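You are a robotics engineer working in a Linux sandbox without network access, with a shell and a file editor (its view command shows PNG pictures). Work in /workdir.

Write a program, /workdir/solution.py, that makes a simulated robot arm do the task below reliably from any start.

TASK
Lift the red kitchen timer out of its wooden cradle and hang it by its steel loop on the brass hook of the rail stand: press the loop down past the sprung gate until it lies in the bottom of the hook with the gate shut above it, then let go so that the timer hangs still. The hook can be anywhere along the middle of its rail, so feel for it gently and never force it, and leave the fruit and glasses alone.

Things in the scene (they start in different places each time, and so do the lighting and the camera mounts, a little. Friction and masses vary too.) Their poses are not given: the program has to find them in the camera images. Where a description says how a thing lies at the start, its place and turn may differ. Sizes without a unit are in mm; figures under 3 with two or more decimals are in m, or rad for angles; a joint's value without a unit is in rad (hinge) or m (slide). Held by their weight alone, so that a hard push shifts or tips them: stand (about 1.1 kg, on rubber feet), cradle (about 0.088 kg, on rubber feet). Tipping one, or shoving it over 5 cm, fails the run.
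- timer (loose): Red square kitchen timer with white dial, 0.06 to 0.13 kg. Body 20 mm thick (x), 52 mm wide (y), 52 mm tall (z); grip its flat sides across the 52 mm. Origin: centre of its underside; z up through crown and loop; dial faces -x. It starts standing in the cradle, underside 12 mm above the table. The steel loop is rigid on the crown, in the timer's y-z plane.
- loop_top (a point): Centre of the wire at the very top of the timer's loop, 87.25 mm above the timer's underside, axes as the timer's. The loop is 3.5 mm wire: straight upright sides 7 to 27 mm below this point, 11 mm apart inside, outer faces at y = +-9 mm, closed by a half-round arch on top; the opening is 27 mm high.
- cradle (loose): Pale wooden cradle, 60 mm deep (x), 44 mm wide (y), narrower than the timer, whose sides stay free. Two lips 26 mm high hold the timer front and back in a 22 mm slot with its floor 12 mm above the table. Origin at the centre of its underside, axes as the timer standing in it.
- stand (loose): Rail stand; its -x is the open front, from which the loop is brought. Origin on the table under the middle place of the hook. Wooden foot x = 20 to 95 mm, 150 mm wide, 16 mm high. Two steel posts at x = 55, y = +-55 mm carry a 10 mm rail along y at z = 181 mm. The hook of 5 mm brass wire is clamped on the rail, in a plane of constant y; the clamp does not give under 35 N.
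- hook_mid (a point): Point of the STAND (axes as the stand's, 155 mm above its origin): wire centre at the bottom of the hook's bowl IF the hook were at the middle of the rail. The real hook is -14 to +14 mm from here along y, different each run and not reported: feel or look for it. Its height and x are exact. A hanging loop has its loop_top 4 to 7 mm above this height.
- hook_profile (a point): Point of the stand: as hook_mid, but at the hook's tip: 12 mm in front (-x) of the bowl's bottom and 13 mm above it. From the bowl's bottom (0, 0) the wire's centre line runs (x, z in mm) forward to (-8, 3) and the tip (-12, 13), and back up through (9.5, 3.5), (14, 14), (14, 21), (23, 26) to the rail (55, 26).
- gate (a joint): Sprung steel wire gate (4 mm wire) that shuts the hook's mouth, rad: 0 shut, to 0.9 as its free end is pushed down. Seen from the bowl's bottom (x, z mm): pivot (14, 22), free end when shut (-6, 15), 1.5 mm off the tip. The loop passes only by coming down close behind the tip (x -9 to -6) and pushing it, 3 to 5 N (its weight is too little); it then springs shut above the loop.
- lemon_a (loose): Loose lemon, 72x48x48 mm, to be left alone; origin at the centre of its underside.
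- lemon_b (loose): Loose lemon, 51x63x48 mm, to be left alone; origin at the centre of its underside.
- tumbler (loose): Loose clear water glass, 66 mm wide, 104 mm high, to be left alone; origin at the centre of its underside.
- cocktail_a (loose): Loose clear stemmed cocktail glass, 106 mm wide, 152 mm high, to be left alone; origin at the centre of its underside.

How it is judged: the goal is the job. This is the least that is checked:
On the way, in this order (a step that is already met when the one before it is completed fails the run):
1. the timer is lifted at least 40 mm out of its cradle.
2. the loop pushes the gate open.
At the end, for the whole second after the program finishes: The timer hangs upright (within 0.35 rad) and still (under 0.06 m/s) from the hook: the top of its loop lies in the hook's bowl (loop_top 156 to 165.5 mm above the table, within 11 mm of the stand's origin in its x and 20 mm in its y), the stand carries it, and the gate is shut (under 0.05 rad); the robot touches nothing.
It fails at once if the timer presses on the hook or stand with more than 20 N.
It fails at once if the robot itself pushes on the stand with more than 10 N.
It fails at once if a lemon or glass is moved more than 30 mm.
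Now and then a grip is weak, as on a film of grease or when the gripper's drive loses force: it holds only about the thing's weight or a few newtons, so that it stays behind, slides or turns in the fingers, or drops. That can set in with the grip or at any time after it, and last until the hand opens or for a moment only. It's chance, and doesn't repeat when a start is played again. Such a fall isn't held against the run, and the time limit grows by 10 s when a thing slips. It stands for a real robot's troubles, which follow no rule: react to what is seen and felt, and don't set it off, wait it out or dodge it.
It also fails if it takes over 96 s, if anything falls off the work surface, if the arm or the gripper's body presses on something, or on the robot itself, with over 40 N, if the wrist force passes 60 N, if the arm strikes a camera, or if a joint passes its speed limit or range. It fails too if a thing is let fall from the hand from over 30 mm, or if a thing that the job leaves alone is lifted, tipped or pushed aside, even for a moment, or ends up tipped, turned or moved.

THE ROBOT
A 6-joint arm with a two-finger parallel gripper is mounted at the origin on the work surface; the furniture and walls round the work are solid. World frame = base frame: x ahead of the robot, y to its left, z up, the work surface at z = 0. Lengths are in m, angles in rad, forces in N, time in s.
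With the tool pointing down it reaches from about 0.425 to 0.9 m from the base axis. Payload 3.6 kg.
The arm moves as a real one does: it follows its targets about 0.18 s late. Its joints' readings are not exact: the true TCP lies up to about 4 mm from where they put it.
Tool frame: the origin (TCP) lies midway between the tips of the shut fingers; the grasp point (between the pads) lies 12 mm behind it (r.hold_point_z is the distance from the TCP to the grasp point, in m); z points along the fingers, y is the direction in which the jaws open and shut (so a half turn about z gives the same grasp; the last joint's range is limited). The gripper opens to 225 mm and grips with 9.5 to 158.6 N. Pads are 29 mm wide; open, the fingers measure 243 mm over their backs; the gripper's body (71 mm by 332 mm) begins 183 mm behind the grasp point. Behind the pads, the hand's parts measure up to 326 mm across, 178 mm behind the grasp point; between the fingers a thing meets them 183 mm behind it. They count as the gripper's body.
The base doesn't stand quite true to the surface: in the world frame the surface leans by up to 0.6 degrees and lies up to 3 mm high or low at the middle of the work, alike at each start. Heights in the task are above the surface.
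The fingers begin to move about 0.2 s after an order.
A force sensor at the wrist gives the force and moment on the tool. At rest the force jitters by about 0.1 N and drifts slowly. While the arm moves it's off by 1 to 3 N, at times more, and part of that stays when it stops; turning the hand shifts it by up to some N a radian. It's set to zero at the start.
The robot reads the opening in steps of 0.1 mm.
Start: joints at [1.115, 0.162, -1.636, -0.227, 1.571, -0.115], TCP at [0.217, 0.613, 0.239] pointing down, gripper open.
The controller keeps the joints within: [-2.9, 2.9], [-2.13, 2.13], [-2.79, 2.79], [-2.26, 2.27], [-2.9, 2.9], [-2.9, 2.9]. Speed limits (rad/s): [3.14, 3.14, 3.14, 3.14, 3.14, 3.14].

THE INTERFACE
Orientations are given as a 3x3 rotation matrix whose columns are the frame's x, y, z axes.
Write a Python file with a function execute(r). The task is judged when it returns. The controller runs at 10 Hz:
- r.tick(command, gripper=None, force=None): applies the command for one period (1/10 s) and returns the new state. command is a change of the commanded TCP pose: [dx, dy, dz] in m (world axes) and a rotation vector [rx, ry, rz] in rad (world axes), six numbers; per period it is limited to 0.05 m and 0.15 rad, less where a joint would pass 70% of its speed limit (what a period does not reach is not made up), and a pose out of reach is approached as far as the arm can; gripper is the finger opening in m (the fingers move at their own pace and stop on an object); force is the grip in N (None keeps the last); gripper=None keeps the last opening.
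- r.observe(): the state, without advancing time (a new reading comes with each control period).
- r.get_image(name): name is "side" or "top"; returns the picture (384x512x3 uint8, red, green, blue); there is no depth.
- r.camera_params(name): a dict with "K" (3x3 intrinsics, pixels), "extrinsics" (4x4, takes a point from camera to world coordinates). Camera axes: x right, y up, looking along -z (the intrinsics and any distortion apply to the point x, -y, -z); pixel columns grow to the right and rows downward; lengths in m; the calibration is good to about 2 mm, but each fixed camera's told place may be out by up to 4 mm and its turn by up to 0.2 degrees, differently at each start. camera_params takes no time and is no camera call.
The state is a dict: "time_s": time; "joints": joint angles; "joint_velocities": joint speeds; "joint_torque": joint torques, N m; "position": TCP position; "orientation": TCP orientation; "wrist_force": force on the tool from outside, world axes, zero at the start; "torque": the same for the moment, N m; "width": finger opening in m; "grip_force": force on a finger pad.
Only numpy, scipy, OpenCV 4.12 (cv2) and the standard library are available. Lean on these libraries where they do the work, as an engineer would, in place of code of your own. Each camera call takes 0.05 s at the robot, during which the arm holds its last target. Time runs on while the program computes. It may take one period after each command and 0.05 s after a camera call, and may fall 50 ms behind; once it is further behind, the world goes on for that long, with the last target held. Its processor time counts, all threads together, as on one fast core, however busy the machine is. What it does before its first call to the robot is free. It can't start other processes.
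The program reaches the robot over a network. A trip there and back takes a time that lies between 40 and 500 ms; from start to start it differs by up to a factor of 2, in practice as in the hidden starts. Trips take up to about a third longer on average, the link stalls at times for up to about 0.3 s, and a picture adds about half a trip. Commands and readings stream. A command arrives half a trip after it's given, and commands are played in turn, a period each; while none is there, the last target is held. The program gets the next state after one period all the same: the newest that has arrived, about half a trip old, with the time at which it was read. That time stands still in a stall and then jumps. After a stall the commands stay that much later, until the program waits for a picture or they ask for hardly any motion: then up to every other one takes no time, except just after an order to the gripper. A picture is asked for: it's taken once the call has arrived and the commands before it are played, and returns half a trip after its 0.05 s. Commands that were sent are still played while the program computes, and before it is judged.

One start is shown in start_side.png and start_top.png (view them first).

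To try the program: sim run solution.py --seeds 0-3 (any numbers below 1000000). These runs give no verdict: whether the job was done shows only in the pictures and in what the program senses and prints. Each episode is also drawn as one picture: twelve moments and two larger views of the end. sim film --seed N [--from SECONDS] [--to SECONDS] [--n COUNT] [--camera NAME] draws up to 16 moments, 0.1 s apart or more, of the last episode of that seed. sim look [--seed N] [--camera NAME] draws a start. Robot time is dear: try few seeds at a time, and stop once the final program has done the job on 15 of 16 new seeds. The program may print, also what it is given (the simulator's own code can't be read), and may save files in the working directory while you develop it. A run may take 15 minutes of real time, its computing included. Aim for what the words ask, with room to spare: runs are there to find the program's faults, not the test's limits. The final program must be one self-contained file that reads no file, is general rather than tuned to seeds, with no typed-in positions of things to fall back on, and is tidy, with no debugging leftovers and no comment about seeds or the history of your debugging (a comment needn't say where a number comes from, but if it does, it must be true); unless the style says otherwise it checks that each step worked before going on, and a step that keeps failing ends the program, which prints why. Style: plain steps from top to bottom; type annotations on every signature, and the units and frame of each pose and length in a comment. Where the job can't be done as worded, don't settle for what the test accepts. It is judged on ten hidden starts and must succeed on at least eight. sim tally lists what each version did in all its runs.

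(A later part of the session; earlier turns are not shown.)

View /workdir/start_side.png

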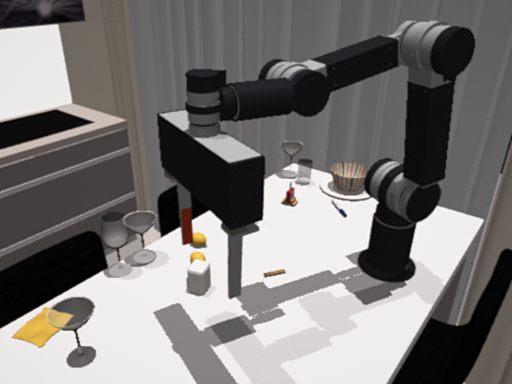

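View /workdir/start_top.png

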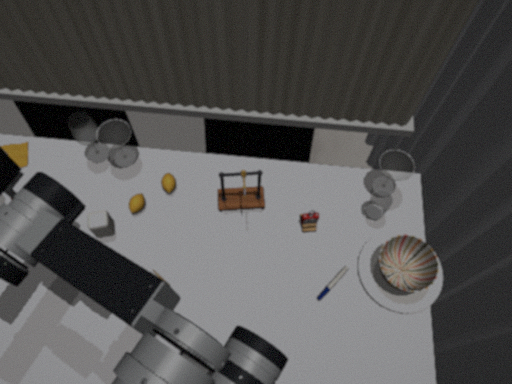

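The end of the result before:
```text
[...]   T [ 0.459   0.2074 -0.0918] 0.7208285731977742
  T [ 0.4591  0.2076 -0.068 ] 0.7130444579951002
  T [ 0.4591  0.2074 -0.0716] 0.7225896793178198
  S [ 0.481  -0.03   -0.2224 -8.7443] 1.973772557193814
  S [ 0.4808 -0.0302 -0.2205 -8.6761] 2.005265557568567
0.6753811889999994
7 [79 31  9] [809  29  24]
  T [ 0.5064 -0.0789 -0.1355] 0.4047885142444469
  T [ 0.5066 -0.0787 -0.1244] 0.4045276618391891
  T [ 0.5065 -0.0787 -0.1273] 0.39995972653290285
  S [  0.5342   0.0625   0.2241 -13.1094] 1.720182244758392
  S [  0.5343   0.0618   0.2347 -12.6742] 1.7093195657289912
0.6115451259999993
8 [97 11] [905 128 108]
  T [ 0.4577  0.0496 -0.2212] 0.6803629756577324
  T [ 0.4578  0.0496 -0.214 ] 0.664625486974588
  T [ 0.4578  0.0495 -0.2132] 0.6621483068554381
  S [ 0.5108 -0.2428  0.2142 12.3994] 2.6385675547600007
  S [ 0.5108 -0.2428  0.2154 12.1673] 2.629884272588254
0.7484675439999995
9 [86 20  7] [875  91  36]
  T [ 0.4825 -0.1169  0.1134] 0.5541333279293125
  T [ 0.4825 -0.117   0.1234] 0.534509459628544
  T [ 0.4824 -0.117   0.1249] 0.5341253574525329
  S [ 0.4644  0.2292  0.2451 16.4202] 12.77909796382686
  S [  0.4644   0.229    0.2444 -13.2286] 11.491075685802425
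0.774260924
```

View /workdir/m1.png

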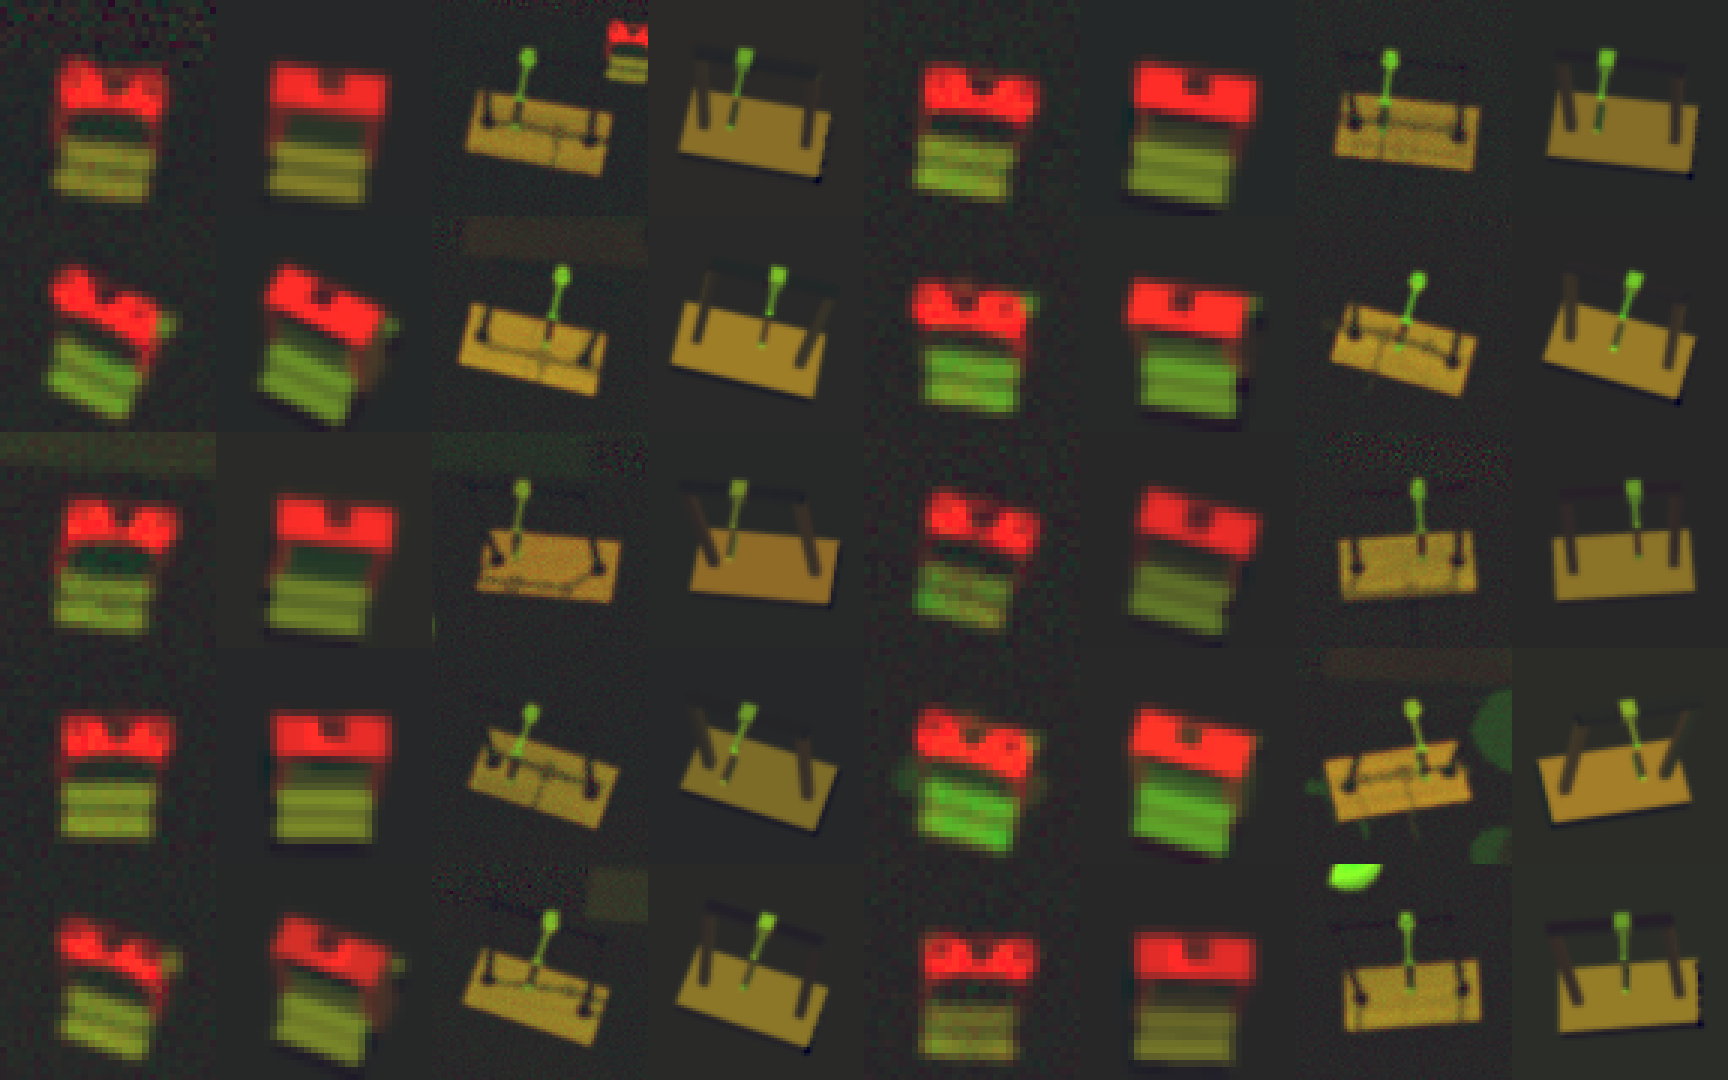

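```bash
cd /workdir; cat vis.py > exp1.py; cat >> exp1.py <<'E'
import pickle,os
def execute(r):
    np.set_printoptions(precision=4,suppress=True)
    L=[];tag=['']
    cam=r.camera_params('top')
    T=np.mean([r.get_image('top') for _ in range(2)],0).astype('f4')
    T/=np.median(T[230:280,230:300].reshape(-1,3),0)
    feat=np.dstack([T[...,0]-T[...,1],T[...,1]-T[...,2]])
    hsv=cv2.cvtColor(cv2.GaussianBlur(T,(0,0),.7),cv2.COLOR_RGB2HSV)
    red=((hsv[...,0]<10)|(hsv[...,0]>345))&(feat[...,0]>.2)
    wood=(hsv[...,0]>12)&(hsv[...,0]<34)&(hsv[...,1]>.3)&(feat[...,0]>.1)
    def blob(m):
        n,l,st,c=cv2.connectedComponentsWithStats(cv2.morphologyEx(m.astype('u1'),cv2.MORPH_CLOSE,np.ones((3,3))))
        return c[np.argmax(st[1:,4])+1]
    p=unproject(cam,blob(red),.06); s=unproject(cam,blob(wood),.016)
    A=fit(cam,feat,lambda q:place(cradle_boxes(),q),np.array([p[0],p[1],0]),np.array([.001,.001,.04]),project(cam,p-[0,0,.02]),32)[0]
    B=min([fit(cam,feat,lambda q:place(stand_boxes(q[3]),q),np.array([s[0]-.0575,s[1],0,h]),np.array([.001,.001,.02,2]),project(cam,s+[0,0,.06]),72) for h in(-8,8)],key=lambda x:x[1])[0]
    print(A,B)
    st=r.observe(); C={'p':st['position'].copy(),'R':st['orientation'].copy()}
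    def tick(p,R=None,**k):
        R=C['R'] if R is None else R
        s=r.tick(np.r_[p-C['p'],Rotation.from_matrix(R@C['R'].T).as_rotvec()],**k)
        C['p']=p.copy();C['R']=R; L.append(dict(s,cmd=p.copy(),tag=tag[0])); return s
    def move(p,R=None,v=.25,**k):
        R=C['R'] if R is None else R
        p0=C['p'].copy();R0=C['R'];w=Rotation.from_matrix(R@R0.T).as_rotvec()
        n=int(max(np.linalg.norm(p-p0)/v,np.linalg.norm(w)/.8)*15)+3
        for i in range(1,n+1):
            u=.5-.5*np.cos(np.pi*i/n)
            tick(p0+(p-p0)*u,Rotation.from_rotvec(w*u).as_matrix()@R0,**k)
    def wait(n,**k): return [tick(C['p'],**k) for _ in range(n)]
    def feel(d,dist,v,th=1.5):
        f0=np.mean([s['wrist_force'] for s in wait(10)[-3:]],0)
        for i in range(int(dist/v*10)):
            s=tick(C['p']+d*v/10)
            if -(s['wrist_force']-f0)@d>th: break
        wait(10); return s['position']
    D=np.diag([1.,-1,-1]);Z=np.array([0,0,1.])
    tag[0]='go';move(np.array([A[0],A[1],.26]),rz(A[2])@D,v=.35,gripper=.085)
    move(np.array([A[0],A[1],.03]));wait(5)
    tag[0]='grip';wait(14,gripper=0.0,force=40)
    tag[0]='lift';move(C['p']+Z*.05,v=.08);wait(7);move(C['p']+Z*.16)
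    Rs=rz(B[2]);O=np.array([B[0],B[1],0])+Rs@[0,B[3]*MM,0]-Z*.06925
    P=lambda *a:O+Rs@np.array(a)*MM
    tag[0]='carry';move(P(-36,0,310),Rs@D);move(P(-36,0,140));move(P(0,0,140),v=.05);move(P(0,12,140),v=.05)
    tag[0]='y+';a=Rs.T@(feel(Rs[:,1],.022,.004)-O)/MM
    tag[0]='m';move(P(0,a[1]-47+5,140),v=.05)
    tag[0]='y-';b=Rs.T@(feel(-Rs[:,1],.012,.002)-O)/MM
    y=(a[1]+b[1])/2
    tag[0]='m';move(P(0,y,140),v=.05)
    tag[0]='z';c=Rs.T@(feel(Z,.022,.004)-O)/MM
    dz=c[2]-150.75
    tag[0]='m';move(P(0,y,140),v=.05);move(P(-28,y,140),v=.05);move(P(-26,y+7.25,182+dz),v=.05)
    tag[0]='x';d=Rs.T@(feel(Rs[:,0],.018,.003,1.2)-O)/MM
    tag[0]='m';move(P(-28,y,182),v=.05)
    print(a,b,c,d)
    pickle.dump((L,O,Rs),open('data/e1.pkl','wb'))
E
sim run exp1.py --seeds 4; cat > pl.py <<'E'
import pickle,sys,numpy as np
np.set_printoptions(precision=2,suppress=True,linewidth=200)
L,O,Rs=pickle.load(open(sys.argv[1],'rb'))
for s in L:
    if s['tag'] in sys.argv[2:]: print(s['tag'],'%.2f'%s['time_s'],Rs.T@(s['cmd']-O)*1e3,Rs.T@(s['position']-O)*1e3,Rs.T@s['wrist_force'],Rs.T@s['torque']*10,'%.1f %.1f'%(s['width']*1e3,s['grip_force']))
E
python3 pl.py data/e1.pkl grip y+ y- z x
```

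```text
seed 4: ran (48.02 s, 0.3 s of it while the program computed)
  peaks (forces smoothed over 0.04 s; joint_speed as a share of its limit): {'wrist_N': 6.4, 'joint_speed': 0.21}
  printed:
    [ 0.611   0.0648 -0.4204] [ 0.5214 -0.2153 -0.195  -2.8422]
    [  0.0727  26.8209 140.5427] [  0.3539 -19.6762 140.681 ] [ -0.208    3.826  150.1709] [-10.1581  10.9772 181.9082]
seed 4 drawn, picture: /workdir/pics/film_11_4.png
1 run
grip 6.45 [ 33.63 295.04  99.25] [ 34.07 295.7  100.77] [0.27 4.28 0.01] [ 1.68 -0.1  -0.46] 85.0 0.0
grip 6.57 [ 33.63 295.04  99.25] [ 33.96 295.68 100.28] [0.15 4.46 0.37] [ 1.66 -0.19 -0.41] 85.0 0.0
grip 6.66 [ 33.63 295.04  99.25] [ 33.91 295.41 100.09] [0.07 4.15 0.35] [ 1.53 -0.15 -0.45] 85.0 0.0
grip 6.78 [ 33.63 295.04  99.25] [ 33.82 295.35  99.95] [0.09 4.38 0.23] [ 1.71 -0.11 -0.45] 85.0 0.0
grip 6.87 [ 33.63 295.04  99.25] [ 33.78 295.35  99.88] [0.19 4.53 0.49] [ 1.93  0.02 -0.52] 77.6 0.0
grip 6.97 [ 33.63 295.04  99.25] [ 33.76 295.35  99.84] [0.16 5.06 0.29] [ 2.82 -0.13 -0.55] 64.9 0.1
grip 7.04 [ 33.63 295.04  99.25] [ 33.75 295.35  99.83] [0.17 4.93 0.44] [ 2.64  0.04 -0.44] 54.9 0.1
grip 7.11 [ 33.63 295.04  99.25] [ 33.78 295.24  99.82] [ 0.35  4.11 -0.19] [ 1.7  -0.51 -0.5 ] 51.8 39.8
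grip 7.27 [ 33.63 295.04  99.25] [ 33.84 295.06  99.82] [ 0.22  4.42 -0.11] [ 2.03 -0.14 -0.41] 51.8 39.8
grip 7.35 [ 33.63 295.04  99.25] [ 33.84 295.04  99.82] [ 0.31  4.41 -0.12] [ 2.07 -0.05 -0.43] 51.8 39.8
grip 7.47 [ 33.63 295.04  99.25] [ 33.85 295.03  99.82] [ 0.44  4.53 -0.38] [ 1.97 -0.08 -0.43] 51.8 39.8
grip 7.55 [ 33.63 295.04  99.25] [ 33.85 295.02  99.82] [ 0.37  4.43 -0.14] [ 1.98 -0.19 -0.43] 51.8 39.8
grip 7.65 [ 33.63 295.04  99.25] [ 33.85 295.02  99.82] [ 0.44  4.44 -0.19] [ 2.01 -0.14 -0.42] 51.8 39.8
grip 7.77 [ 33.63 295.04  99.25] [ 33.85 295.02  99.82] [ 0.29  4.44 -0.11] [ 2.   -0.12 -0.46] 51.8 39.8
y+ 16.24 [  0.  12. 140.] [  0.79   5.44 140.57] [-0.73  3.79 -0.31] [ 1.27 -0.1  -0.29] 51.8 39.8
y+ 16.36 [  0.  12. 140.] [  1.35   8.36 140.56] [-0.49  4.09 -0.76] [ 1.69 -0.15 -0.34] 51.8 39.8
y+ 16.47 [  0.  12. 140.] [  1.73  10.39 140.56] [-0.51  3.95 -0.23] [ 1.85 -0.21 -0.42] 51.8 39.8
y+ 16.57 [  0.  12. 140.] [  1.91  11.36 140.56] [-0.16  3.86 -0.5 ] [ 1.78 -0.15 -0.34] 51.8 39.8
y+ 16.67 [  0.  12. 140.] [  1.39  11.91 140.09] [ 0.12  3.84 -0.34] [ 1.59 -0.32 -0.39] 51.8 39.8
y+ 16.76 [  0.  12. 140.] [  0.56  12.29 139.7 ] [-0.16  3.99 -0.68] [ 1.49 -0.06 -0.4 ] 51.8 39.8
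y+ 16.87 [  0.  12. 140.] [  0.21  12.45 139.94] [-0.26  3.94 -0.39] [ 1.48 -0.09 -0.36] 51.8 39.8
y+ 16.97 [  0.  12. 140.] [  0.04  12.52 140.13] [-0.46  3.88 -0.36] [ 1.4  -0.12 -0.39] 51.8 39.8
y+ 17.06 [  0.  12. 140.] [ -0.06  12.56 140.23] [-0.34  3.73 -0.58] [ 1.46 -0.15 -0.35] 51.8 39.8
y+ 17.15 [  0.  12. 140.] [ -0.12  12.58 140.28] [-0.23  3.83 -0.46] [ 1.45 -0.09 -0.37] 51.8 39.8
y+ 17.27 [  0.   12.4 140. ] [ -0.17  12.6  140.3 ] [-0.33  3.57 -0.35] [ 1.49 -0.21 -0.32] 51.8 39.8
y+ 17.37 [  0.   12.8 140. ] [ -0.19  12.61 140.3 ] [-0.32  3.85 -0.54] [ 1.41 -0.08 -0.39] 51.8 39.8
y+ 17.47 [  0.   13.2 140. ] [ -0.21  12.62 140.29] [-0.19  3.88 -0.41] [ 1.38 -0.14 -0.42] 51.8 39.8
y+ 17.55 [ -0.   13.6 140. ] [ -0.21  12.72 140.29] [-0.16  3.88 -0.64] [ 1.37 -0.14 -0.38] 51.8 39.8
y+ 17.63 [ -0.  14. 140.] [ -0.23  12.94 140.28] [-0.14  3.6  -0.46] [ 1.49 -0.12 -0.45] 51.8 39.8
y+ 17.76 [ -0.   14.4 140. ] [ -0.25  13.38 140.26] [ 0.05  3.91 -0.36] [ 1.44 -0.19 -0.36] 51.8 39.8
y+ 17.81 [ -0.   14.8 140. ] [ -0.26  13.57 140.26] [-0.06  3.92 -0.15] [ 1.51 -0.15 -0.39] 51.8 39.8
y+ 17.96 [ -0.   15.2 140. ] [ -0.29  14.17 140.24] [-0.06  4.06 -0.63] [ 1.45 -0.12 -0.42] 51.8 39.8
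y+ 18.01 [ -0.   15.6 140. ] [ -0.3   14.38 140.23] [-0.04  3.89 -0.5 ] [ 1.37 -0.16 -0.35] 51.8 39.8
y+ 18.18 [ -0.  16. 140.] [ -0.32  15.05 140.21] [-0.11  3.65 -0.4 ] [ 1.42 -0.18 -0.34] 51.8 39.8
y+ 18.27 [ -0.   16.4 140. ] [ -0.02  15.31 140.41] [-0.03  3.54 -0.59] [ 1.43 -0.3  -0.35] 51.8 39.8
y+ 18.35 [ -0.   16.8 140. ] [  0.11  15.61 140.51] [-0.01  3.57 -0.73] [ 1.38 -0.24 -0.37] 51.8 39.8
y+ 18.45 [ -0.   17.2 140. ] [  0.11  16.01 140.5 ] [-0.53  3.8  -0.43] [ 1.42 -0.13 -0.39] 51.8 39.8
y+ 18.57 [ -0.   17.6 140. ] [  0.12  16.5  140.5 ] [-0.45  3.59 -0.68] [ 1.42 -0.18 -0.33] 51.8 39.8
y+ 18.62 [ -0.  18. 140.] [  0.13  16.7  140.51] [-0.17  3.79 -0.63] [ 1.41 -0.17 -0.39] 51.8 39.8
y+ 18.77 [ -0.   18.4 140. ] [  0.14  17.27 140.51] [-0.27  3.82 -0.4 ] [ 1.36 -0.13 -0.37] 51.8 39.8
y+ 18.85 [ -0.   18.8 140. ] [  0.14  17.6  140.52] [-0.26  3.79 -0.61] [ 1.42 -0.12 -0.34] 51.8 39.8
y+ 18.93 [ -0.   19.2 140. ] [  0.14  17.9  140.52] [-0.34  3.89 -0.3 ] [ 1.41 -0.08 -0.39] 51.8 39.8
y+ 19.06 [ -0.   19.6 140. ] [  0.14  18.43 140.52] [-0.24  3.85 -0.63] [ 1.33 -0.06 -0.42] 51.8 39.8
y+ 19.14 [ -0.  20. 140.] [  0.06  18.49 140.52] [-0.2   3.68 -0.53] [ 1.28 -0.1  -0.37] 51.8 39.8
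y+ 19.27 [ -0.   20.4 140. ] [  0.06  18.97 140.52] [-0.25  3.56 -0.48] [ 1.49 -0.07 -0.35] 51.8 39.8
y+ 19.37 [ -0.   20.8 140. ] [  0.06  19.37 140.52] [-0.21  3.81 -0.45] [ 1.44 -0.19 -0.41] 51.8 39.8
y+ 19.45 [ -0.   21.2 140. ] [  0.06  19.71 140.52] [-0.63  3.83 -0.64] [ 1.48 -0.11 -0.4 ] 51.8 39.8
y+ 19.52 [ -0.   21.6 140. ] [  0.05  20.01 140.52] [-0.36  3.71 -0.53] [ 1.52 -0.11 -0.36] 51.8 39.8
y+ 19.65 [ -0.  22. 140.] [  0.06  20.51 140.52] [-0.24  4.02 -0.47] [ 1.57 -0.12 -0.4 ] 51.8 39.8
y+ 19.77 [ -0.   22.4 140. ] [  0.06  21.01 140.52] [-0.39  3.74 -0.6 ] [ 1.53 -0.22 -0.38] 51.8 39.8
y+ 19.86 [ -0.   22.8 140. ] [  0.06  21.34 140.52] [-0.36  3.91 -0.47] [ 1.47 -0.11 -0.38] 51.8 39.8
y+ 19.96 [ -0.   23.2 140. ] [  0.06  21.74 140.52] [-0.41  3.92 -0.46] [ 1.52 -0.06 -0.45] 51.8 39.8
y+ 20.06 [ -0.   23.6 140. ] [  0.06  22.15 140.52] [-0.21  3.74 -0.58] [ 1.45 -0.15 -0.4 ] 51.8 39.8
y+ 20.13 [ -0.  24. 140.] [  0.06  22.44 140.52] [-0.27  4.04 -0.49] [ 1.51 -0.06 -0.34] 51.8 39.8
y+ 20.27 [ -0.   24.4 140. ] [  0.06  23.01 140.52] [-0.28  3.93 -0.22] [ 1.55 -0.09 -0.4 ] 51.8 39.8
y+ 20.36 [ -0.   24.8 140. ] [  0.06  23.35 140.52] [-0.3   3.68 -0.24] [ 1.5  -0.13 -0.4 ] 51.8 39.8
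y+ 20.48 [ -0.   25.2 140. ] [  0.06  23.81 140.52] [-0.23  4.07 -0.43] [ 1.55 -0.17 -0.41] 51.8 39.8
y+ 20.53 [ -0.   25.6 140. ] [  0.06  24.04 140.52] [-0.13  3.74 -0.5 ] [ 1.52 -0.11 -0.42] 51.8 39.8
y+ 20.67 [ -0.  26. 140.] [  0.06  24.58 140.52] [-0.21  3.99 -0.41] [ 1.56 -0.15 -0.36] 51.8 39.8
y+ 20.77 [ -0.   26.4 140. ] [  0.06  24.98 140.52] [-0.25  3.79 -0.61] [ 1.43 -0.11 -0.34] 51.8 39.8
y+ 20.82 [ -0.   26.8 140. ] [  0.06  25.21 140.52] [-0.16  3.78 -0.43] [ 1.48 -0.19 -0.37] 51.8 39.8
y+ 20.97 [ -0.   27.2 140. ] [  0.06  25.78 140.52] [-0.15  3.74 -0.4 ] [ 1.52 -0.09 -0.34] 51.8 39.8
y+ 21.06 [ -0.   27.6 140. ] [  0.06  26.15 140.52] [-0.35  3.96 -0.52] [ 1.5  -0.12 -0.41] 51.8 39.8
y+ 21.14 [ -0.  28. 140.] [  0.06  26.48 140.52] [-0.47  3.85 -0.27] [ 1.47 -0.06 -0.42] 51.8 39.8
y+ 21.25 [ -0.   28.4 140. ] [  0.07  26.82 140.54] [-0.52  1.56 -0.58] [-4.74 -0.05 -0.46] 51.8 39.8
y+ 21.37 [ -0.   28.4 140. ] [  0.07  27.15 140.55] [-0.51  0.69 -0.86] [-7.47  0.1  -0.6 ] 51.8 39.8
y+ 21.48 [ -0.   28.4 140. ] [  0.07  27.6  140.55] [-0.23  0.52 -0.7 ] [-7.64  0.19 -0.64] 51.8 39.8
y+ 21.54 [ -0.   28.4 140. ] [  0.07  27.89 140.55] [-0.6   0.44 -0.87] [-7.76  0.3  -0.62] 51.8 39.8
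y+ 21.61 [ -0.   28.4 140. ] [  0.07  28.16 140.55] [-0.69  0.39 -0.64] [-7.75  0.42 -0.72] 51.8 39.8
y+ 21.77 [ -0.   28.4 140. ] [  0.07  28.47 140.55] [-0.53  0.58 -0.48] [-7.98  0.51 -0.71] 51.8 39.8
y+ 21.87 [ -0.   28.4 140. ] [  0.07  28.53 140.55] [-0.59  0.58 -0.38] [-8.07  0.6  -0.75] 51.8 39.8
y+ 21.97 [ -0.   28.4 140. ] [  0.07  28.55 140.54] [-0.56  0.33 -0.09] [-8.09  0.6  -0.73] 51.8 39.8
y+ 22.03 [ -0.   28.4 140. ] [  0.07  28.56 140.54] [-0.47  0.64 -0.5 ] [-8.21  0.6  -0.71] 51.8 39.8
y+ 22.16 [ -0.   28.4 140. ] [  0.06  28.57 140.54] [-0.58  0.31 -0.31] [-8.26  0.56 -0.72] 51.8 39.8
y+ 22.27 [ -0.   28.4 140. ] [  0.06  28.57 140.54] [-0.53  0.34 -0.31] [-8.34  0.67 -0.76] 51.8 39.8
y- 23.97 [  0.   -15.18 140.  ] [  0.31 -10.72 140.7 ] [-0.19  3.69 -0.76] [ 1.18 -0.03 -0.41] 51.8 39.8
y- 24.06 [  0.   -15.18 140.  ] [  0.23 -12.59 140.64] [ 0.1   3.99 -0.14] [ 1.2  -0.17 -0.4 ] 51.8 39.8
y- 24.16 [  0.   -15.18 140.  ] [  0.16 -13.92 140.59] [ 0.07  3.81 -0.46] [ 1.22 -0.06 -0.36] 51.8 39.8
y- 24.27 [  0.   -15.18 140.  ] [  0.12 -14.62 140.57] [-0.32  3.75 -0.66] [ 1.35 -0.12 -0.37] 51.8 39.8
y- 24.36 [  0.   -15.18 140.  ] [  0.09 -14.83 140.55] [-0.14  4.02 -0.58] [ 1.5  -0.11 -0.38] 51.8 39.8
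y- 24.46 [  0.   -15.18 140.  ] [  0.08 -14.91 140.54] [-0.26  4.15 -0.5 ] [ 1.47 -0.13 -0.42] 51.8 39.8
y- 24.57 [  0.   -15.18 140.  ] [  0.06 -14.94 140.53] [-0.3   4.15 -0.43] [ 1.49 -0.09 -0.39] 51.8 39.8
y- 24.67 [  0.   -15.18 140.  ] [  0.06 -14.95 140.53] [-0.4   3.93 -0.4 ] [ 1.58 -0.12 -0.35] 51.8 39.8
y- 24.77 [  0.   -15.18 140.  ] [  0.05 -14.96 140.53] [-0.17  3.99 -0.44] [ 1.53 -0.12 -0.37] 51.8 39.8
y- 24.84 [  0.   -15.18 140.  ] [  0.05 -14.96 140.53] [-0.25  4.11 -0.55] [ 1.48 -0.11 -0.41] 51.8 39.8
y- 24.96 [  0.   -15.38 140.  ] [  0.05 -14.97 140.53] [-0.28  3.97 -0.59] [ 1.52 -0.11 -0.45] 51.8 39.8
y- 25.07 [  0.   -15.58 140.  ] [  0.05 -14.97 140.52] [-0.38  4.08 -0.7 ] [ 1.48 -0.14 -0.36] 51.8 39.8
y- 25.16 [  0.   -15.78 140.  ] [  0.05 -14.97 140.53] [-0.18  4.02 -0.54] [ 1.51 -0.15 -0.42] 51.8 39.8
y- 25.27 [  0.   -15.98 140.  ] [  0.03 -15.03 140.52] [-0.13  4.14 -0.53] [ 1.51 -0.12 -0.38] 51.8 39.8
y- 25.36 [  0.   -16.18 140.  ] [ -0.01 -15.14 140.52] [-0.4   4.02 -0.44] [ 1.55 -0.14 -0.35] 51.8 39.8
y- 25.47 [  0.   -16.38 140.  ] [ -0.06 -15.32 140.51] [-0.49  3.96 -0.59] [ 1.51 -0.18 -0.41] 51.8 39.8
y- 25.57 [  0.   -16.58 140.  ] [ -0.11 -15.51 140.5 ] [-0.27  3.87 -0.55] [ 1.56 -0.07 -0.42] 51.8 39.8
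y- 25.66 [  0.   -16.78 140.  ] [ -0.16 -15.66 140.5 ] [-0.47  3.95 -0.52] [ 1.52 -0.13 -0.37] 51.8 39.8
y- 25.77 [  0.   -16.98 140.  ] [  0.18 -16.   140.6 ] [-0.26  3.86 -0.44] [ 1.39 -0.31 -0.35] 51.8 39.8
y- 25.88 [  0.   -17.18 140.  ] [  0.18 -16.22 140.52] [-0.47  4.   -0.47] [ 1.6  -0.11 -0.41] 51.8 39.8
y- 25.97 [  0.   -17.38 140.  ] [  0.14 -16.39 140.49] [-0.09  4.07 -0.47] [ 1.53 -0.19 -0.43] 51.8 39.8
y- 25.98 [  0.   -17.58 140.  ] [  0.13 -16.42 140.49] [-0.31  4.05 -0.32] [ 1.58 -0.16 -0.42] 51.8 39.8
y- 26.16 [  0.   -17.78 140.  ] [  0.15 -16.48 140.48] [-0.25  4.34 -0.33] [ 1.54 -0.16 -0.43] 51.8 39.8
y- 26.21 [  0.   -17.98 140.  ] [  0.12 -16.57 140.47] [-0.41  4.04 -0.6 ] [ 1.45 -0.12 -0.34] 51.8 39.8
y- 26.34 [  0.   -18.18 140.  ] [  0.05 -16.81 140.42] [-0.23  4.25 -0.58] [ 1.52 -0.15 -0.37] 51.8 39.8
y- 26.47 [  0.   -18.38 140.  ] [ -0.02 -17.03 140.37] [-0.37  4.09 -0.51] [ 1.53 -0.13 -0.47] 51.8 39.8
y- 26.57 [  0.   -18.58 140.  ] [  0.   -17.24 140.39] [-0.38  4.12 -0.55] [ 1.68 -0.31 -0.4 ] 51.8 39.8
y- 26.66 [  0.   -18.78 140.  ] [  0.31 -17.54 140.67] [-0.04  4.17 -0.59] [ 1.49 -0.23 -0.33] 51.8 39.8
y- 26.77 [  0.   -18.98 140.  ] [  0.29 -17.75 140.66] [-0.19  4.02 -0.66] [ 1.48 -0.11 -0.39] 51.8 39.8
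y- 26.84 [  0.   -19.18 140.  ] [  0.25 -17.89 140.61] [-0.47  4.02 -0.49] [ 1.53 -0.03 -0.44] 51.8 39.8
y- 26.97 [  0.   -19.38 140.  ] [  0.17 -18.1  140.55] [-0.38  4.14 -0.68] [ 1.57 -0.11 -0.46] 51.8 39.8
y- 27.07 [  0.   -19.58 140.  ] [  0.11 -18.3  140.49] [-0.67  4.18 -0.65] [ 1.5  -0.08 -0.42] 51.8 39.8
y- 27.17 [  0.   -19.78 140.  ] [  0.05 -18.46 140.44] [-0.44  4.29 -0.54] [ 1.51 -0.12 -0.46] 51.8 39.8
y- 27.27 [  0.   -19.98 140.  ] [ -0.02 -18.65 140.39] [-0.26  4.17 -0.35] [ 1.57 -0.08 -0.38] 51.8 39.8
y- 27.38 [  0.   -20.18 140.  ] [ -0.08 -18.83 140.34] [-0.19  4.17 -0.51] [ 1.47 -0.14 -0.43] 51.8 39.8
y- 27.47 [  0.   -20.38 140.  ] [  0.06 -19.06 140.44] [-0.43  3.91 -0.57] [ 1.43  0.08 -0.36] 51.8 39.8
y- 27.57 [  0.   -20.58 140.  ] [  0.42 -19.4  140.75] [-0.35  3.87 -0.37] [ 1.45 -0.17 -0.33] 51.8 39.8
y- 27.64 [  0.   -20.78 140.  ] [  0.4  -19.55 140.73] [-0.41  3.94 -0.55] [ 1.58 -0.05 -0.43] 51.8 39.8
y- 27.77 [  0.   -20.98 140.  ] [  0.35 -19.68 140.68] [-0.15  5.81  0.46] [ 6.89 -0.88 -0.37] 51.8 39.8
y- 27.87 [  0.   -20.98 140.  ] [  0.33 -19.75 140.65] [0.01 7.38 1.44] [11.29 -1.11 -0.21] 51.8 39.8
y- 27.98 [  0.   -20.98 140.  ] [  0.29 -19.86 140.62] [-0.21  8.65  2.02] [14.57 -0.6  -0.15] 51.8 39.8
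y- 28.07 [  0.   -20.98 140.  ] [  0.24 -20.04 140.59] [-0.27  8.96  3.03] [15.6  -0.35 -0.16] 51.8 39.8
y- 28.16 [  0.   -20.98 140.  ] [  0.2  -20.19 140.56] [-0.32  8.94  3.49] [16.46 -0.3  -0.06] 51.8 39.8
y- 28.26 [  0.   -20.98 140.  ] [  0.18 -20.27 140.55] [-0.45  9.04  3.58] [16.59 -0.27 -0.12] 51.8 39.8
y- 28.32 [  0.   -20.98 140.  ] [  0.18 -20.28 140.55] [-0.22  8.94  3.47] [16.63 -0.34 -0.02] 51.8 39.8
y- 28.43 [  0.   -20.98 140.  ] [  0.17 -20.3  140.55] [-0.23  9.12  3.78] [16.76 -0.35 -0.04] 51.8 39.8
y- 28.54 [  0.   -20.98 140.  ] [  0.17 -20.3  140.55] [-0.21  9.09  3.69] [16.8  -0.4  -0.14] 51.8 39.8
y- 28.68 [  0.   -20.98 140.  ] [  0.17 -20.3  140.55] [-0.23  9.18  3.71] [16.78 -0.38 -0.1 ] 51.8 39.8
y- 28.74 [  0.   -20.98 140.  ] [  0.17 -20.3  140.54] [-0.17  8.88  3.59] [16.71 -0.39 -0.05] 51.8 39.8
z 29.86 [  0.     3.57 140.  ] [  0.21  -2.38 139.56] [-0.11  4.01 -0.07] [ 1.73 -0.14 -0.34] 51.8 39.8
z 29.93 [  0.     3.57 140.  ] [ -0.14  -0.18 139.62] [-0.1   3.91 -0.41] [ 1.69 -0.24 -0.37] 51.8 39.8
z 30.06 [  0.     3.57 140.  ] [ -0.57   2.79 139.75] [-0.12  4.06 -0.51] [ 1.77 -0.22 -0.36] 51.8 39.8
z 30.11 [  0.     3.57 140.  ] [ -0.68   3.42 139.78] [-0.42  4.06 -0.44] [ 1.79 -0.18 -0.36] 51.8 39.8
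z 30.27 [  0.     3.57 140.  ] [ -0.8    4.21 139.85] [-0.27  4.15 -0.97] [ 1.72  0.09 -0.4 ] 51.8 39.8
z 30.36 [  0.     3.57 140.  ] [ -0.3    4.14 140.22] [-0.28  4.36 -0.58] [ 1.47 -0.33 -0.36] 51.8 39.8
z 30.43 [  0.     3.57 140.  ] [ -0.15   4.11 140.33] [-0.03  3.92 -0.81] [ 1.47 -0.22 -0.33] 51.8 39.8
z 30.55 [  0.     3.57 140.  ] [ -0.04   4.09 140.41] [-0.35  4.01 -0.67] [ 1.55 -0.14 -0.38] 51.8 39.8
z 30.64 [  0.     3.57 140.  ] [  0.02   4.07 140.45] [-0.3   4.19 -0.83] [ 1.48 -0.2  -0.36] 51.8 39.8
z 30.76 [  0.     3.57 140.  ] [  0.06   4.06 140.48] [-0.34  3.97 -0.75] [ 1.54 -0.18 -0.39] 51.8 39.8
z 30.85 [  0.     3.57 140.4 ] [  0.01   3.8  140.5 ] [-0.39  3.98 -0.69] [ 1.34 -0.14 -0.45] 51.8 39.8
z 30.98 [  0.     3.57 140.8 ] [  0.02   3.76 140.51] [-0.34  4.12 -0.77] [ 1.58 -0.1  -0.48] 51.8 39.8
z 31.07 [  0.     3.57 141.2 ] [  0.02   3.75 140.51] [-0.2   3.94 -0.92] [ 1.58 -0.11 -0.42] 51.8 39.8
z 31.17 [  0.     3.57 141.6 ] [  0.02   3.76 140.51] [-0.31  3.87 -0.81] [ 1.52 -0.16 -0.3 ] 51.8 39.8
z 31.27 [  0.     3.57 142.  ] [  0.18   3.7  140.95] [-0.05  3.77 -0.49] [ 1.45 -0.47 -0.36] 51.8 39.8
z 31.37 [  0.     3.57 142.4 ] [  0.35   3.64 141.43] [-0.48  3.85 -0.63] [ 1.49 -0.07 -0.36] 51.8 39.8
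z 31.47 [  0.     3.57 142.8 ] [  0.5    3.59 141.88] [-0.34  4.03 -0.62] [ 1.57 -0.01 -0.36] 51.8 39.8
z 31.55 [  0.     3.57 143.2 ] [  0.59   3.56 142.22] [0.48 3.48 0.4 ] [ 1.15 -1.21 -0.39] 51.8 39.8
z 31.62 [  0.     3.57 143.6 ] [ -0.1    3.8  141.98] [-0.2   3.82 -0.55] [ 1.56 -0.09 -0.36] 51.8 39.8
z 31.77 [  0.     3.57 144.  ] [ -1.38   4.23 141.62] [-0.32  3.97 -0.48] [ 1.52 -0.24 -0.44] 51.8 39.8
z 31.87 [  0.     3.57 144.4 ] [ -1.99   4.44 141.56] [-0.13  3.77 -0.68] [ 1.44 -0.26 -0.39] 51.8 39.8
z 31.95 [  0.     3.57 144.8 ] [ -1.9    4.41 141.97] [-0.12  3.83 -0.84] [ 1.54 -0.14 -0.37] 51.8 39.8
z 32.07 [  0.     3.57 145.2 ] [ -0.92   4.07 143.26] [-0.31  3.75 -0.59] [ 1.47 -0.3  -0.32] 51.8 39.8
z 32.17 [  0.     3.57 145.6 ] [ -0.5    3.94 144.02] [-0.45  4.02 -0.76] [ 1.43 -0.17 -0.36] 51.8 39.8
z 32.27 [  0.     3.57 146.  ] [ -0.26   3.85 144.62] [-0.28  3.87 -0.7 ] [ 1.45 -0.11 -0.37] 51.8 39.8
z 32.37 [  0.     3.57 146.4 ] [ -0.13   3.81 145.13] [-0.33  3.8  -0.66] [ 1.56 -0.11 -0.38] 51.8 39.8
z 32.47 [  0.     3.57 146.8 ] [ -0.06   3.78 145.59] [-0.46  3.96 -0.83] [ 1.53 -0.22 -0.37] 51.8 39.8
z 32.57 [  0.     3.57 147.2 ] [ -0.01   3.77 146.03] [-0.54  3.73 -0.76] [ 1.55 -0.16 -0.38] 51.8 39.8
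z 32.65 [  0.     3.57 147.6 ] [  0.01   3.76 146.37] [-0.57  4.02 -0.66] [ 1.59 -0.14 -0.39] 51.8 39.8
z 32.71 [  0.     3.57 148.  ] [  0.01   3.76 146.61] [-0.4   4.08 -0.57] [ 1.47 -0.05 -0.34] 51.8 39.8
z 32.85 [  0.     3.57 148.4 ] [  0.03   3.76 147.19] [-0.5   3.96 -0.58] [ 1.47 -0.1  -0.39] 51.8 39.8
z 32.96 [  0.     3.57 148.8 ] [  0.03   3.75 147.63] [-0.38  3.55 -0.4 ] [ 1.44 -0.14 -0.42] 51.8 39.8
z 33.06 [  0.     3.57 149.2 ] [  0.04   3.75 148.04] [-0.29  3.89 -0.77] [ 1.48 -0.17 -0.43] 51.8 39.8
z 33.16 [  0.     3.57 149.6 ] [  0.03   3.75 148.43] [-0.16  4.16 -0.67] [ 1.56 -0.14 -0.43] 51.8 39.8
z 33.24 [  0.     3.57 150.  ] [  0.04   3.75 148.77] [-0.29  3.94 -0.65] [ 1.53 -0.16 -0.41] 51.8 39.8
z 33.37 [  0.     3.57 150.4 ] [  0.04   3.75 149.27] [-0.07  3.88 -0.58] [ 1.52 -0.13 -0.32] 51.8 39.8
z 33.45 [  0.     3.57 150.8 ] [  0.04   3.75 149.6 ] [-0.3   3.87 -0.59] [ 1.48 -0.14 -0.46] 51.8 39.8
z 33.56 [  0.     3.57 151.2 ] [ -0.02   3.77 149.98] [-0.39  3.83 -1.64] [ 0.92  0.22 -0.42] 51.8 39.8
z 33.65 [  0.     3.57 151.6 ] [ -0.21   3.83 150.17] [-0.53  3.66 -2.67] [ 0.43  0.96 -0.44] 51.8 39.8
z 33.76 [  0.     3.57 151.6 ] [ -0.37   3.88 150.44] [-1.15  3.39 -3.5 ] [ 0.08  2.39 -0.38] 51.8 39.8
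z 33.84 [  0.     3.57 151.6 ] [ -0.32   3.86 150.83] [-1.    3.73 -3.27] [ 0.43  2.91 -0.42] 51.8 39.8
z 33.84 [  0.     3.57 151.6 ] [ -0.32   3.86 150.83] [-1.    3.73 -3.27] [ 0.43  2.91 -0.42] 51.8 39.8
z 34.07 [  0.     3.57 151.6 ] [ -0.04   3.76 151.87] [-1.28  3.46 -2.88] [ 0.25  3.26 -0.5 ] 51.8 39.8
z 34.16 [  0.     3.57 151.6 ] [ -0.02   3.75 152.01] [-1.33  3.43 -3.04] [ 0.16  3.35 -0.38] 51.8 39.8
z 34.26 [  0.     3.57 151.6 ] [ -0.01   3.75 152.06] [-1.3   3.49 -2.95] [ 0.19  3.3  -0.42] 51.8 39.8
z 34.35 [  0.     3.57 151.6 ] [  0.     3.75 152.09] [-1.4   3.44 -3.06] [ 0.26  3.2  -0.46] 51.8 39.8
z 34.44 [  0.     3.57 151.6 ] [  0.01   3.75 152.1 ] [-1.22  3.4  -2.99] [ 0.25  3.42 -0.45] 51.8 39.8
z 34.57 [  0.     3.57 151.6 ] [  0.02   3.74 152.11] [-1.54  3.38 -3.01] [ 0.31  3.34 -0.46] 51.8 39.8
z 34.66 [  0.     3.57 151.6 ] [  0.02   3.74 152.11] [-1.29  3.53 -3.11] [ 0.31  3.24 -0.45] 51.8 39.8
x 37.97 [-26.    10.82 181.42] [-26.15  10.18 175.7 ] [-0.19  4.02 -0.85] [ 1.5  -0.14 -0.37] 51.8 39.8
x 38.05 [-26.    10.82 181.42] [-26.02  10.58 177.92] [-0.16  4.06 -0.34] [ 1.57 -0.18 -0.36] 51.8 39.8
x 38.17 [-26.    10.82 181.42] [-25.92  10.97 180.16] [-0.63  3.94 -0.4 ] [ 1.43 -0.19 -0.44] 51.8 39.8
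x 38.26 [-26.    10.82 181.42] [-25.88  11.14 181.17] [-0.21  4.01 -0.49] [ 1.43 -0.14 -0.36] 51.8 39.8
x 38.36 [-26.    10.82 181.42] [-25.89  11.24 181.64] [-0.    3.83 -0.53] [ 1.41 -0.22 -0.44] 51.8 39.8
x 38.44 [-26.    10.82 181.42] [-25.91  11.27 181.78] [-0.03  3.85 -0.62] [ 1.39 -0.17 -0.35] 51.8 39.8
x 38.57 [-26.    10.82 181.42] [-25.91  11.29 181.86] [-0.15  3.65 -0.65] [ 1.45 -0.16 -0.35] 51.8 39.8
x 38.61 [-26.    10.82 181.42] [-25.91  11.28 181.88] [-0.1   3.73 -0.62] [ 1.43 -0.19 -0.35] 51.8 39.8
x 38.76 [-26.    10.82 181.42] [-25.89  11.28 181.91] [-0.19  3.73 -0.58] [ 1.45 -0.14 -0.4 ] 51.8 39.8
x 38.83 [-26.    10.82 181.42] [-25.89  11.28 181.92] [-0.19  3.64 -0.65] [ 1.4  -0.13 -0.38] 51.8 39.8
x 38.96 [-25.7   10.82 181.42] [-25.88  11.28 181.93] [-0.18  3.49 -0.81] [ 1.45 -0.17 -0.35] 51.8 39.8
x 39.05 [-25.4   10.82 181.42] [-25.87  11.28 181.93] [-0.02  3.79 -0.62] [ 1.46 -0.17 -0.42] 51.8 39.8
x 39.11 [-25.1   10.82 181.42] [-25.87  11.28 181.94] [-0.19  3.79 -0.51] [ 1.42 -0.16 -0.33] 51.8 39.8
x 39.27 [-24.8   10.82 181.42] [-25.75  11.24 182.05] [-0.33  4.01 -0.66] [ 1.45 -0.03 -0.38] 51.8 39.8
x 39.36 [-24.5   10.82 181.42] [-25.52  11.16 182.26] [-0.36  3.84 -0.59] [ 1.44 -0.06 -0.36] 51.8 39.8
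x 39.48 [-24.2   10.82 181.42] [-25.09  11.01 182.65] [-0.31  3.9  -0.81] [ 1.55 -0.09 -0.42] 51.8 39.8
x 39.57 [-23.9   10.82 181.42] [-24.69  11.16 182.97] [-0.22  3.78 -0.77] [ 1.54 -0.05 -0.39] 51.8 39.8
x 39.66 [-23.6   10.82 181.42] [-24.29  11.2  183.31] [-0.23  3.86 -0.63] [ 1.58 -0.03 -0.4 ] 51.8 39.8
x 39.77 [-23.3   10.82 181.42] [-23.8   11.16 183.74] [-0.53  4.15 -0.85] [ 1.54  0.01 -0.37] 51.8 39.8
x 39.86 [-23.    10.82 181.42] [-23.46  11.11 184.04] [-0.34  4.15 -0.44] [ 1.56  0.03 -0.38] 51.8 39.8
x 39.97 [-22.7   10.82 181.42] [-23.16  11.1  183.82] [-0.43  4.07 -0.56] [ 1.52 -0.   -0.35] 51.8 39.8
x 40.05 [-22.4   10.82 181.42] [-23.11  11.14 183.24] [-0.52  4.24 -0.72] [ 1.51 -0.03 -0.45] 51.8 39.8
x 40.17 [-22.1   10.82 181.42] [-23.24  11.3  182.38] [-0.28  4.01 -0.78] [ 1.62 -0.02 -0.42] 51.8 39.8
x 40.19 [-21.8   10.82 181.42] [-23.22  11.31 182.32] [-0.5   3.91 -0.88] [ 1.61  0.   -0.4 ] 51.8 39.8
x 40.35 [-21.5   10.82 181.42] [-22.79  11.32 182.  ] [-0.29  3.9  -0.55] [ 1.48 -0.11 -0.39] 51.8 39.8
x 40.46 [-21.2   10.82 181.42] [-22.48  11.32 181.91] [-0.3   3.76 -0.69] [ 1.45 -0.11 -0.38] 51.8 39.8
x 40.56 [-20.9   10.82 181.42] [-22.17  11.32 181.88] [-0.27  3.86 -0.56] [ 1.44 -0.18 -0.36] 51.8 39.8
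x 40.67 [-20.6   10.82 181.42] [-21.8   11.31 181.88] [-0.08  3.85 -0.59] [ 1.45 -0.08 -0.42] 51.8 39.8
x 40.76 [-20.3   10.82 181.42] [-21.54  11.31 181.88] [ 0.02  4.25 -0.28] [ 2.13 -0.38 -0.37] 51.8 39.8
x 40.87 [-20.    10.82 181.42] [-21.29  11.03 181.9 ] [-0.14  3.82 -0.49] [ 1.5  -0.11 -0.37] 51.8 39.8
x 40.97 [-19.7   10.82 181.42] [-20.97  11.02 181.91] [-0.27  4.03 -0.43] [ 1.51 -0.14 -0.41] 51.8 39.8
x 41.05 [-19.4   10.82 181.42] [-20.7   11.02 181.92] [-0.23  4.04 -0.45] [ 1.49 -0.17 -0.41] 51.8 39.8
x 41.17 [-19.1   10.82 181.42] [-20.33  11.01 181.93] [-0.44  4.04 -0.65] [ 1.49 -0.03 -0.41] 51.8 39.8
x 41.27 [-18.8   10.82 181.42] [-20.01  11.01 181.95] [-0.18  3.57 -0.49] [ 1.41 -0.09 -0.32] 51.8 39.8
x 41.36 [-18.5   10.82 181.42] [-19.72  11.   181.96] [-0.17  3.85 -0.49] [ 1.47 -0.15 -0.38] 51.8 39.8
x 41.47 [-18.2   10.82 181.42] [-19.37  10.99 181.98] [-0.1   3.86 -0.54] [ 1.55 -0.18 -0.34] 51.8 39.8
x 41.58 [-17.9   10.82 181.42] [-19.02  10.99 181.99] [-0.17  3.8  -0.43] [ 1.51 -0.11 -0.44] 51.8 39.8
x 41.65 [-17.6   10.82 181.42] [-18.78  10.98 182.  ] [-0.25  4.06 -0.45] [ 1.45 -0.18 -0.35] 51.8 39.8
x 41.73 [-17.3   10.82 181.42] [-18.54  10.98 182.01] [-0.45  3.99 -0.54] [ 1.53 -0.14 -0.33] 51.8 39.8
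x 41.86 [-17.    10.82 181.42] [-18.12  10.96 182.03] [-0.32  3.84 -0.54] [ 1.5  -0.11 -0.36] 51.8 39.8
x 41.94 [-16.7   10.82 181.42] [-17.85  10.96 182.03] [-0.23  3.7  -0.57] [ 1.46 -0.11 -0.34] 51.8 39.8
x 42.07 [-16.4   10.82 181.42] [-17.45  10.95 182.05] [-0.28  3.93 -0.59] [ 1.48 -0.11 -0.39] 51.8 39.8
x 42.12 [-16.1   10.82 181.42] [-17.26  10.95 182.06] [-0.2   3.71 -0.39] [ 1.48 -0.03 -0.41] 51.8 39.8
x 42.27 [-15.8   10.82 181.42] [-17.17  11.06 181.83] [-0.3   3.72 -0.64] [ 1.5  -0.11 -0.45] 51.8 39.8
x 42.34 [-15.5   10.82 181.42] [-16.92  11.05 181.86] [-0.3   3.86 -0.36] [ 1.49 -0.19 -0.34] 51.8 39.8
x 42.48 [-15.2   10.82 181.42] [-16.48  11.04 181.89] [-0.29  4.06 -0.41] [ 1.49 -0.15 -0.4 ] 51.8 39.8
x 42.55 [-14.9   10.82 181.42] [-16.23  11.03 181.9 ] [-0.3   3.88 -0.5 ] [ 1.47 -0.07 -0.43] 51.8 39.8
x 42.67 [-14.6   10.82 181.42] [-15.83  11.02 181.92] [-0.26  3.77 -0.23] [ 1.39 -0.13 -0.37] 51.8 39.8
x 42.77 [-14.3   10.82 181.42] [-15.54  11.02 181.93] [-0.12  3.95 -0.51] [ 1.55 -0.15 -0.4 ] 51.8 39.8
x 42.87 [-14.    10.82 181.42] [-15.21  11.01 181.94] [ 0.19  3.85 -0.55] [ 1.49 -0.13 -0.41] 51.8 39.8
x 42.94 [-13.7   10.82 181.42] [-14.97  11.   181.96] [-0.13  3.84 -0.38] [ 1.49 -0.12 -0.37] 51.8 39.8
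x 43.05 [-13.4   10.82 181.42] [-14.62  11.   181.97] [-0.09  4.17 -0.5 ] [ 1.47 -0.15 -0.35] 51.8 39.8
x 43.17 [-13.1   10.82 181.42] [-14.22  10.98 181.99] [-0.21  3.89 -0.71] [ 1.51 -0.15 -0.39] 51.8 39.8
x 43.26 [-12.8   10.82 181.42] [-13.95  10.98 182.  ] [-0.19  3.79 -0.43] [ 1.55 -0.12 -0.42] 51.8 39.8
x 43.36 [-12.5   10.82 181.42] [-13.62  10.97 182.02] [-0.33  3.86 -0.79] [ 1.48 -0.15 -0.36] 51.8 39.8
x 43.48 [-12.2   10.82 181.42] [-13.24  10.96 182.04] [-0.33  4.02 -0.75] [ 1.49 -0.18 -0.36] 51.8 39.8
x 43.53 [-11.9   10.82 181.42] [-13.3   11.04 181.89] [-0.46  3.99 -0.66] [ 1.58 -0.02 -0.46] 51.8 39.8
x 43.64 [-11.6   10.82 181.42] [-13.05  11.06 181.83] [-0.28  3.89 -0.59] [ 1.55 -0.08 -0.43] 51.8 39.8
x 43.71 [-11.3   10.82 181.42] [-12.83  11.05 181.85] [-0.11  4.04 -0.61] [ 1.56 -0.08 -0.4 ] 51.8 39.8
x 43.83 [-11.    10.82 181.42] [-12.44  11.04 181.87] [ 0.    3.94 -0.55] [ 1.52 -0.14 -0.45] 51.8 39.8
x 43.95 [-10.7   10.82 181.42] [-12.03  11.03 181.9 ] [-0.05  4.08 -0.52] [ 1.57 -0.16 -0.38] 51.8 39.8
x 44.02 [-10.4   10.82 181.42] [-11.82  11.03 181.91] [-0.28  3.85 -0.58] [ 1.53 -0.16 -0.33] 51.8 39.8
x 44.16 [-10.1   10.82 181.42] [-11.36  11.02 181.93] [-0.05  3.99 -0.51] [ 1.56 -0.19 -0.42] 51.8 39.8
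x 44.26 [ -9.8   10.82 181.42] [-11.03  11.01 181.95] [-0.26  3.8  -0.97] [ 1.51 -0.11 -0.43] 51.8 39.8
x 44.35 [ -9.5   10.82 181.42] [-10.73  11.   181.96] [-0.43  4.01 -0.64] [ 1.56  0.31 -0.39] 51.8 39.8
x 44.45 [ -9.2   10.82 181.42] [-10.44  10.99 181.95] [-1.2   3.92 -0.56] [ 1.28  2.47 -0.47] 51.8 39.8
x 44.56 [ -8.9   10.82 181.42] [-10.16  10.98 181.91] [-2.53  3.53 -0.31] [ 0.53  5.71 -0.61] 51.8 39.8
x 44.67 [ -8.9   10.82 181.42] [ -9.98  10.99 181.8 ] [-2.61  3.13 -0.24] [-1.26  7.47 -0.68] 51.8 39.9
x 44.76 [ -8.9   10.82 181.42] [ -9.83  11.02 181.74] [-3.14  3.12 -0.06] [-0.97  8.11 -0.73] 51.8 39.9
x 44.84 [ -8.9   10.82 181.42] [ -9.52  11.01 181.79] [-3.2   3.29  0.03] [-1.18  7.99 -0.72] 51.8 39.9
x 44.94 [ -8.9   10.82 181.42] [ -9.21  11.   181.83] [-3.23  3.21 -0.03] [-1.24  8.13 -0.69] 51.8 39.9
x 45.07 [ -8.9   10.82 181.42] [ -9.05  11.01 181.85] [-3.23  3.   -0.17] [-1.32  8.07 -0.72] 51.8 39.9
x 45.17 [ -8.9   10.82 181.42] [ -9.    11.01 181.86] [-2.96  3.04 -0.15] [-1.37  8.07 -0.72] 51.8 39.9
x 45.23 [ -8.9   10.82 181.42] [ -8.99  11.01 181.86] [-3.16  3.22  0.25] [-1.46  8.17 -0.78] 51.8 39.9
x 45.33 [ -8.9   10.82 181.42] [ -8.98  11.01 181.87] [-3.1   3.11  0.13] [-1.41  8.15 -0.72] 51.8 39.9
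x 45.45 [ -8.9   10.82 181.42] [ -8.98  11.02 181.87] [-2.96  3.06 -0.02] [-1.55  8.14 -0.71] 51.8 39.9
x 45.57 [ -8.9   10.82 181.42] [ -8.98  11.02 181.87] [-3.18  2.98 -0.06] [-1.53  8.11 -0.74] 51.8 39.9
```

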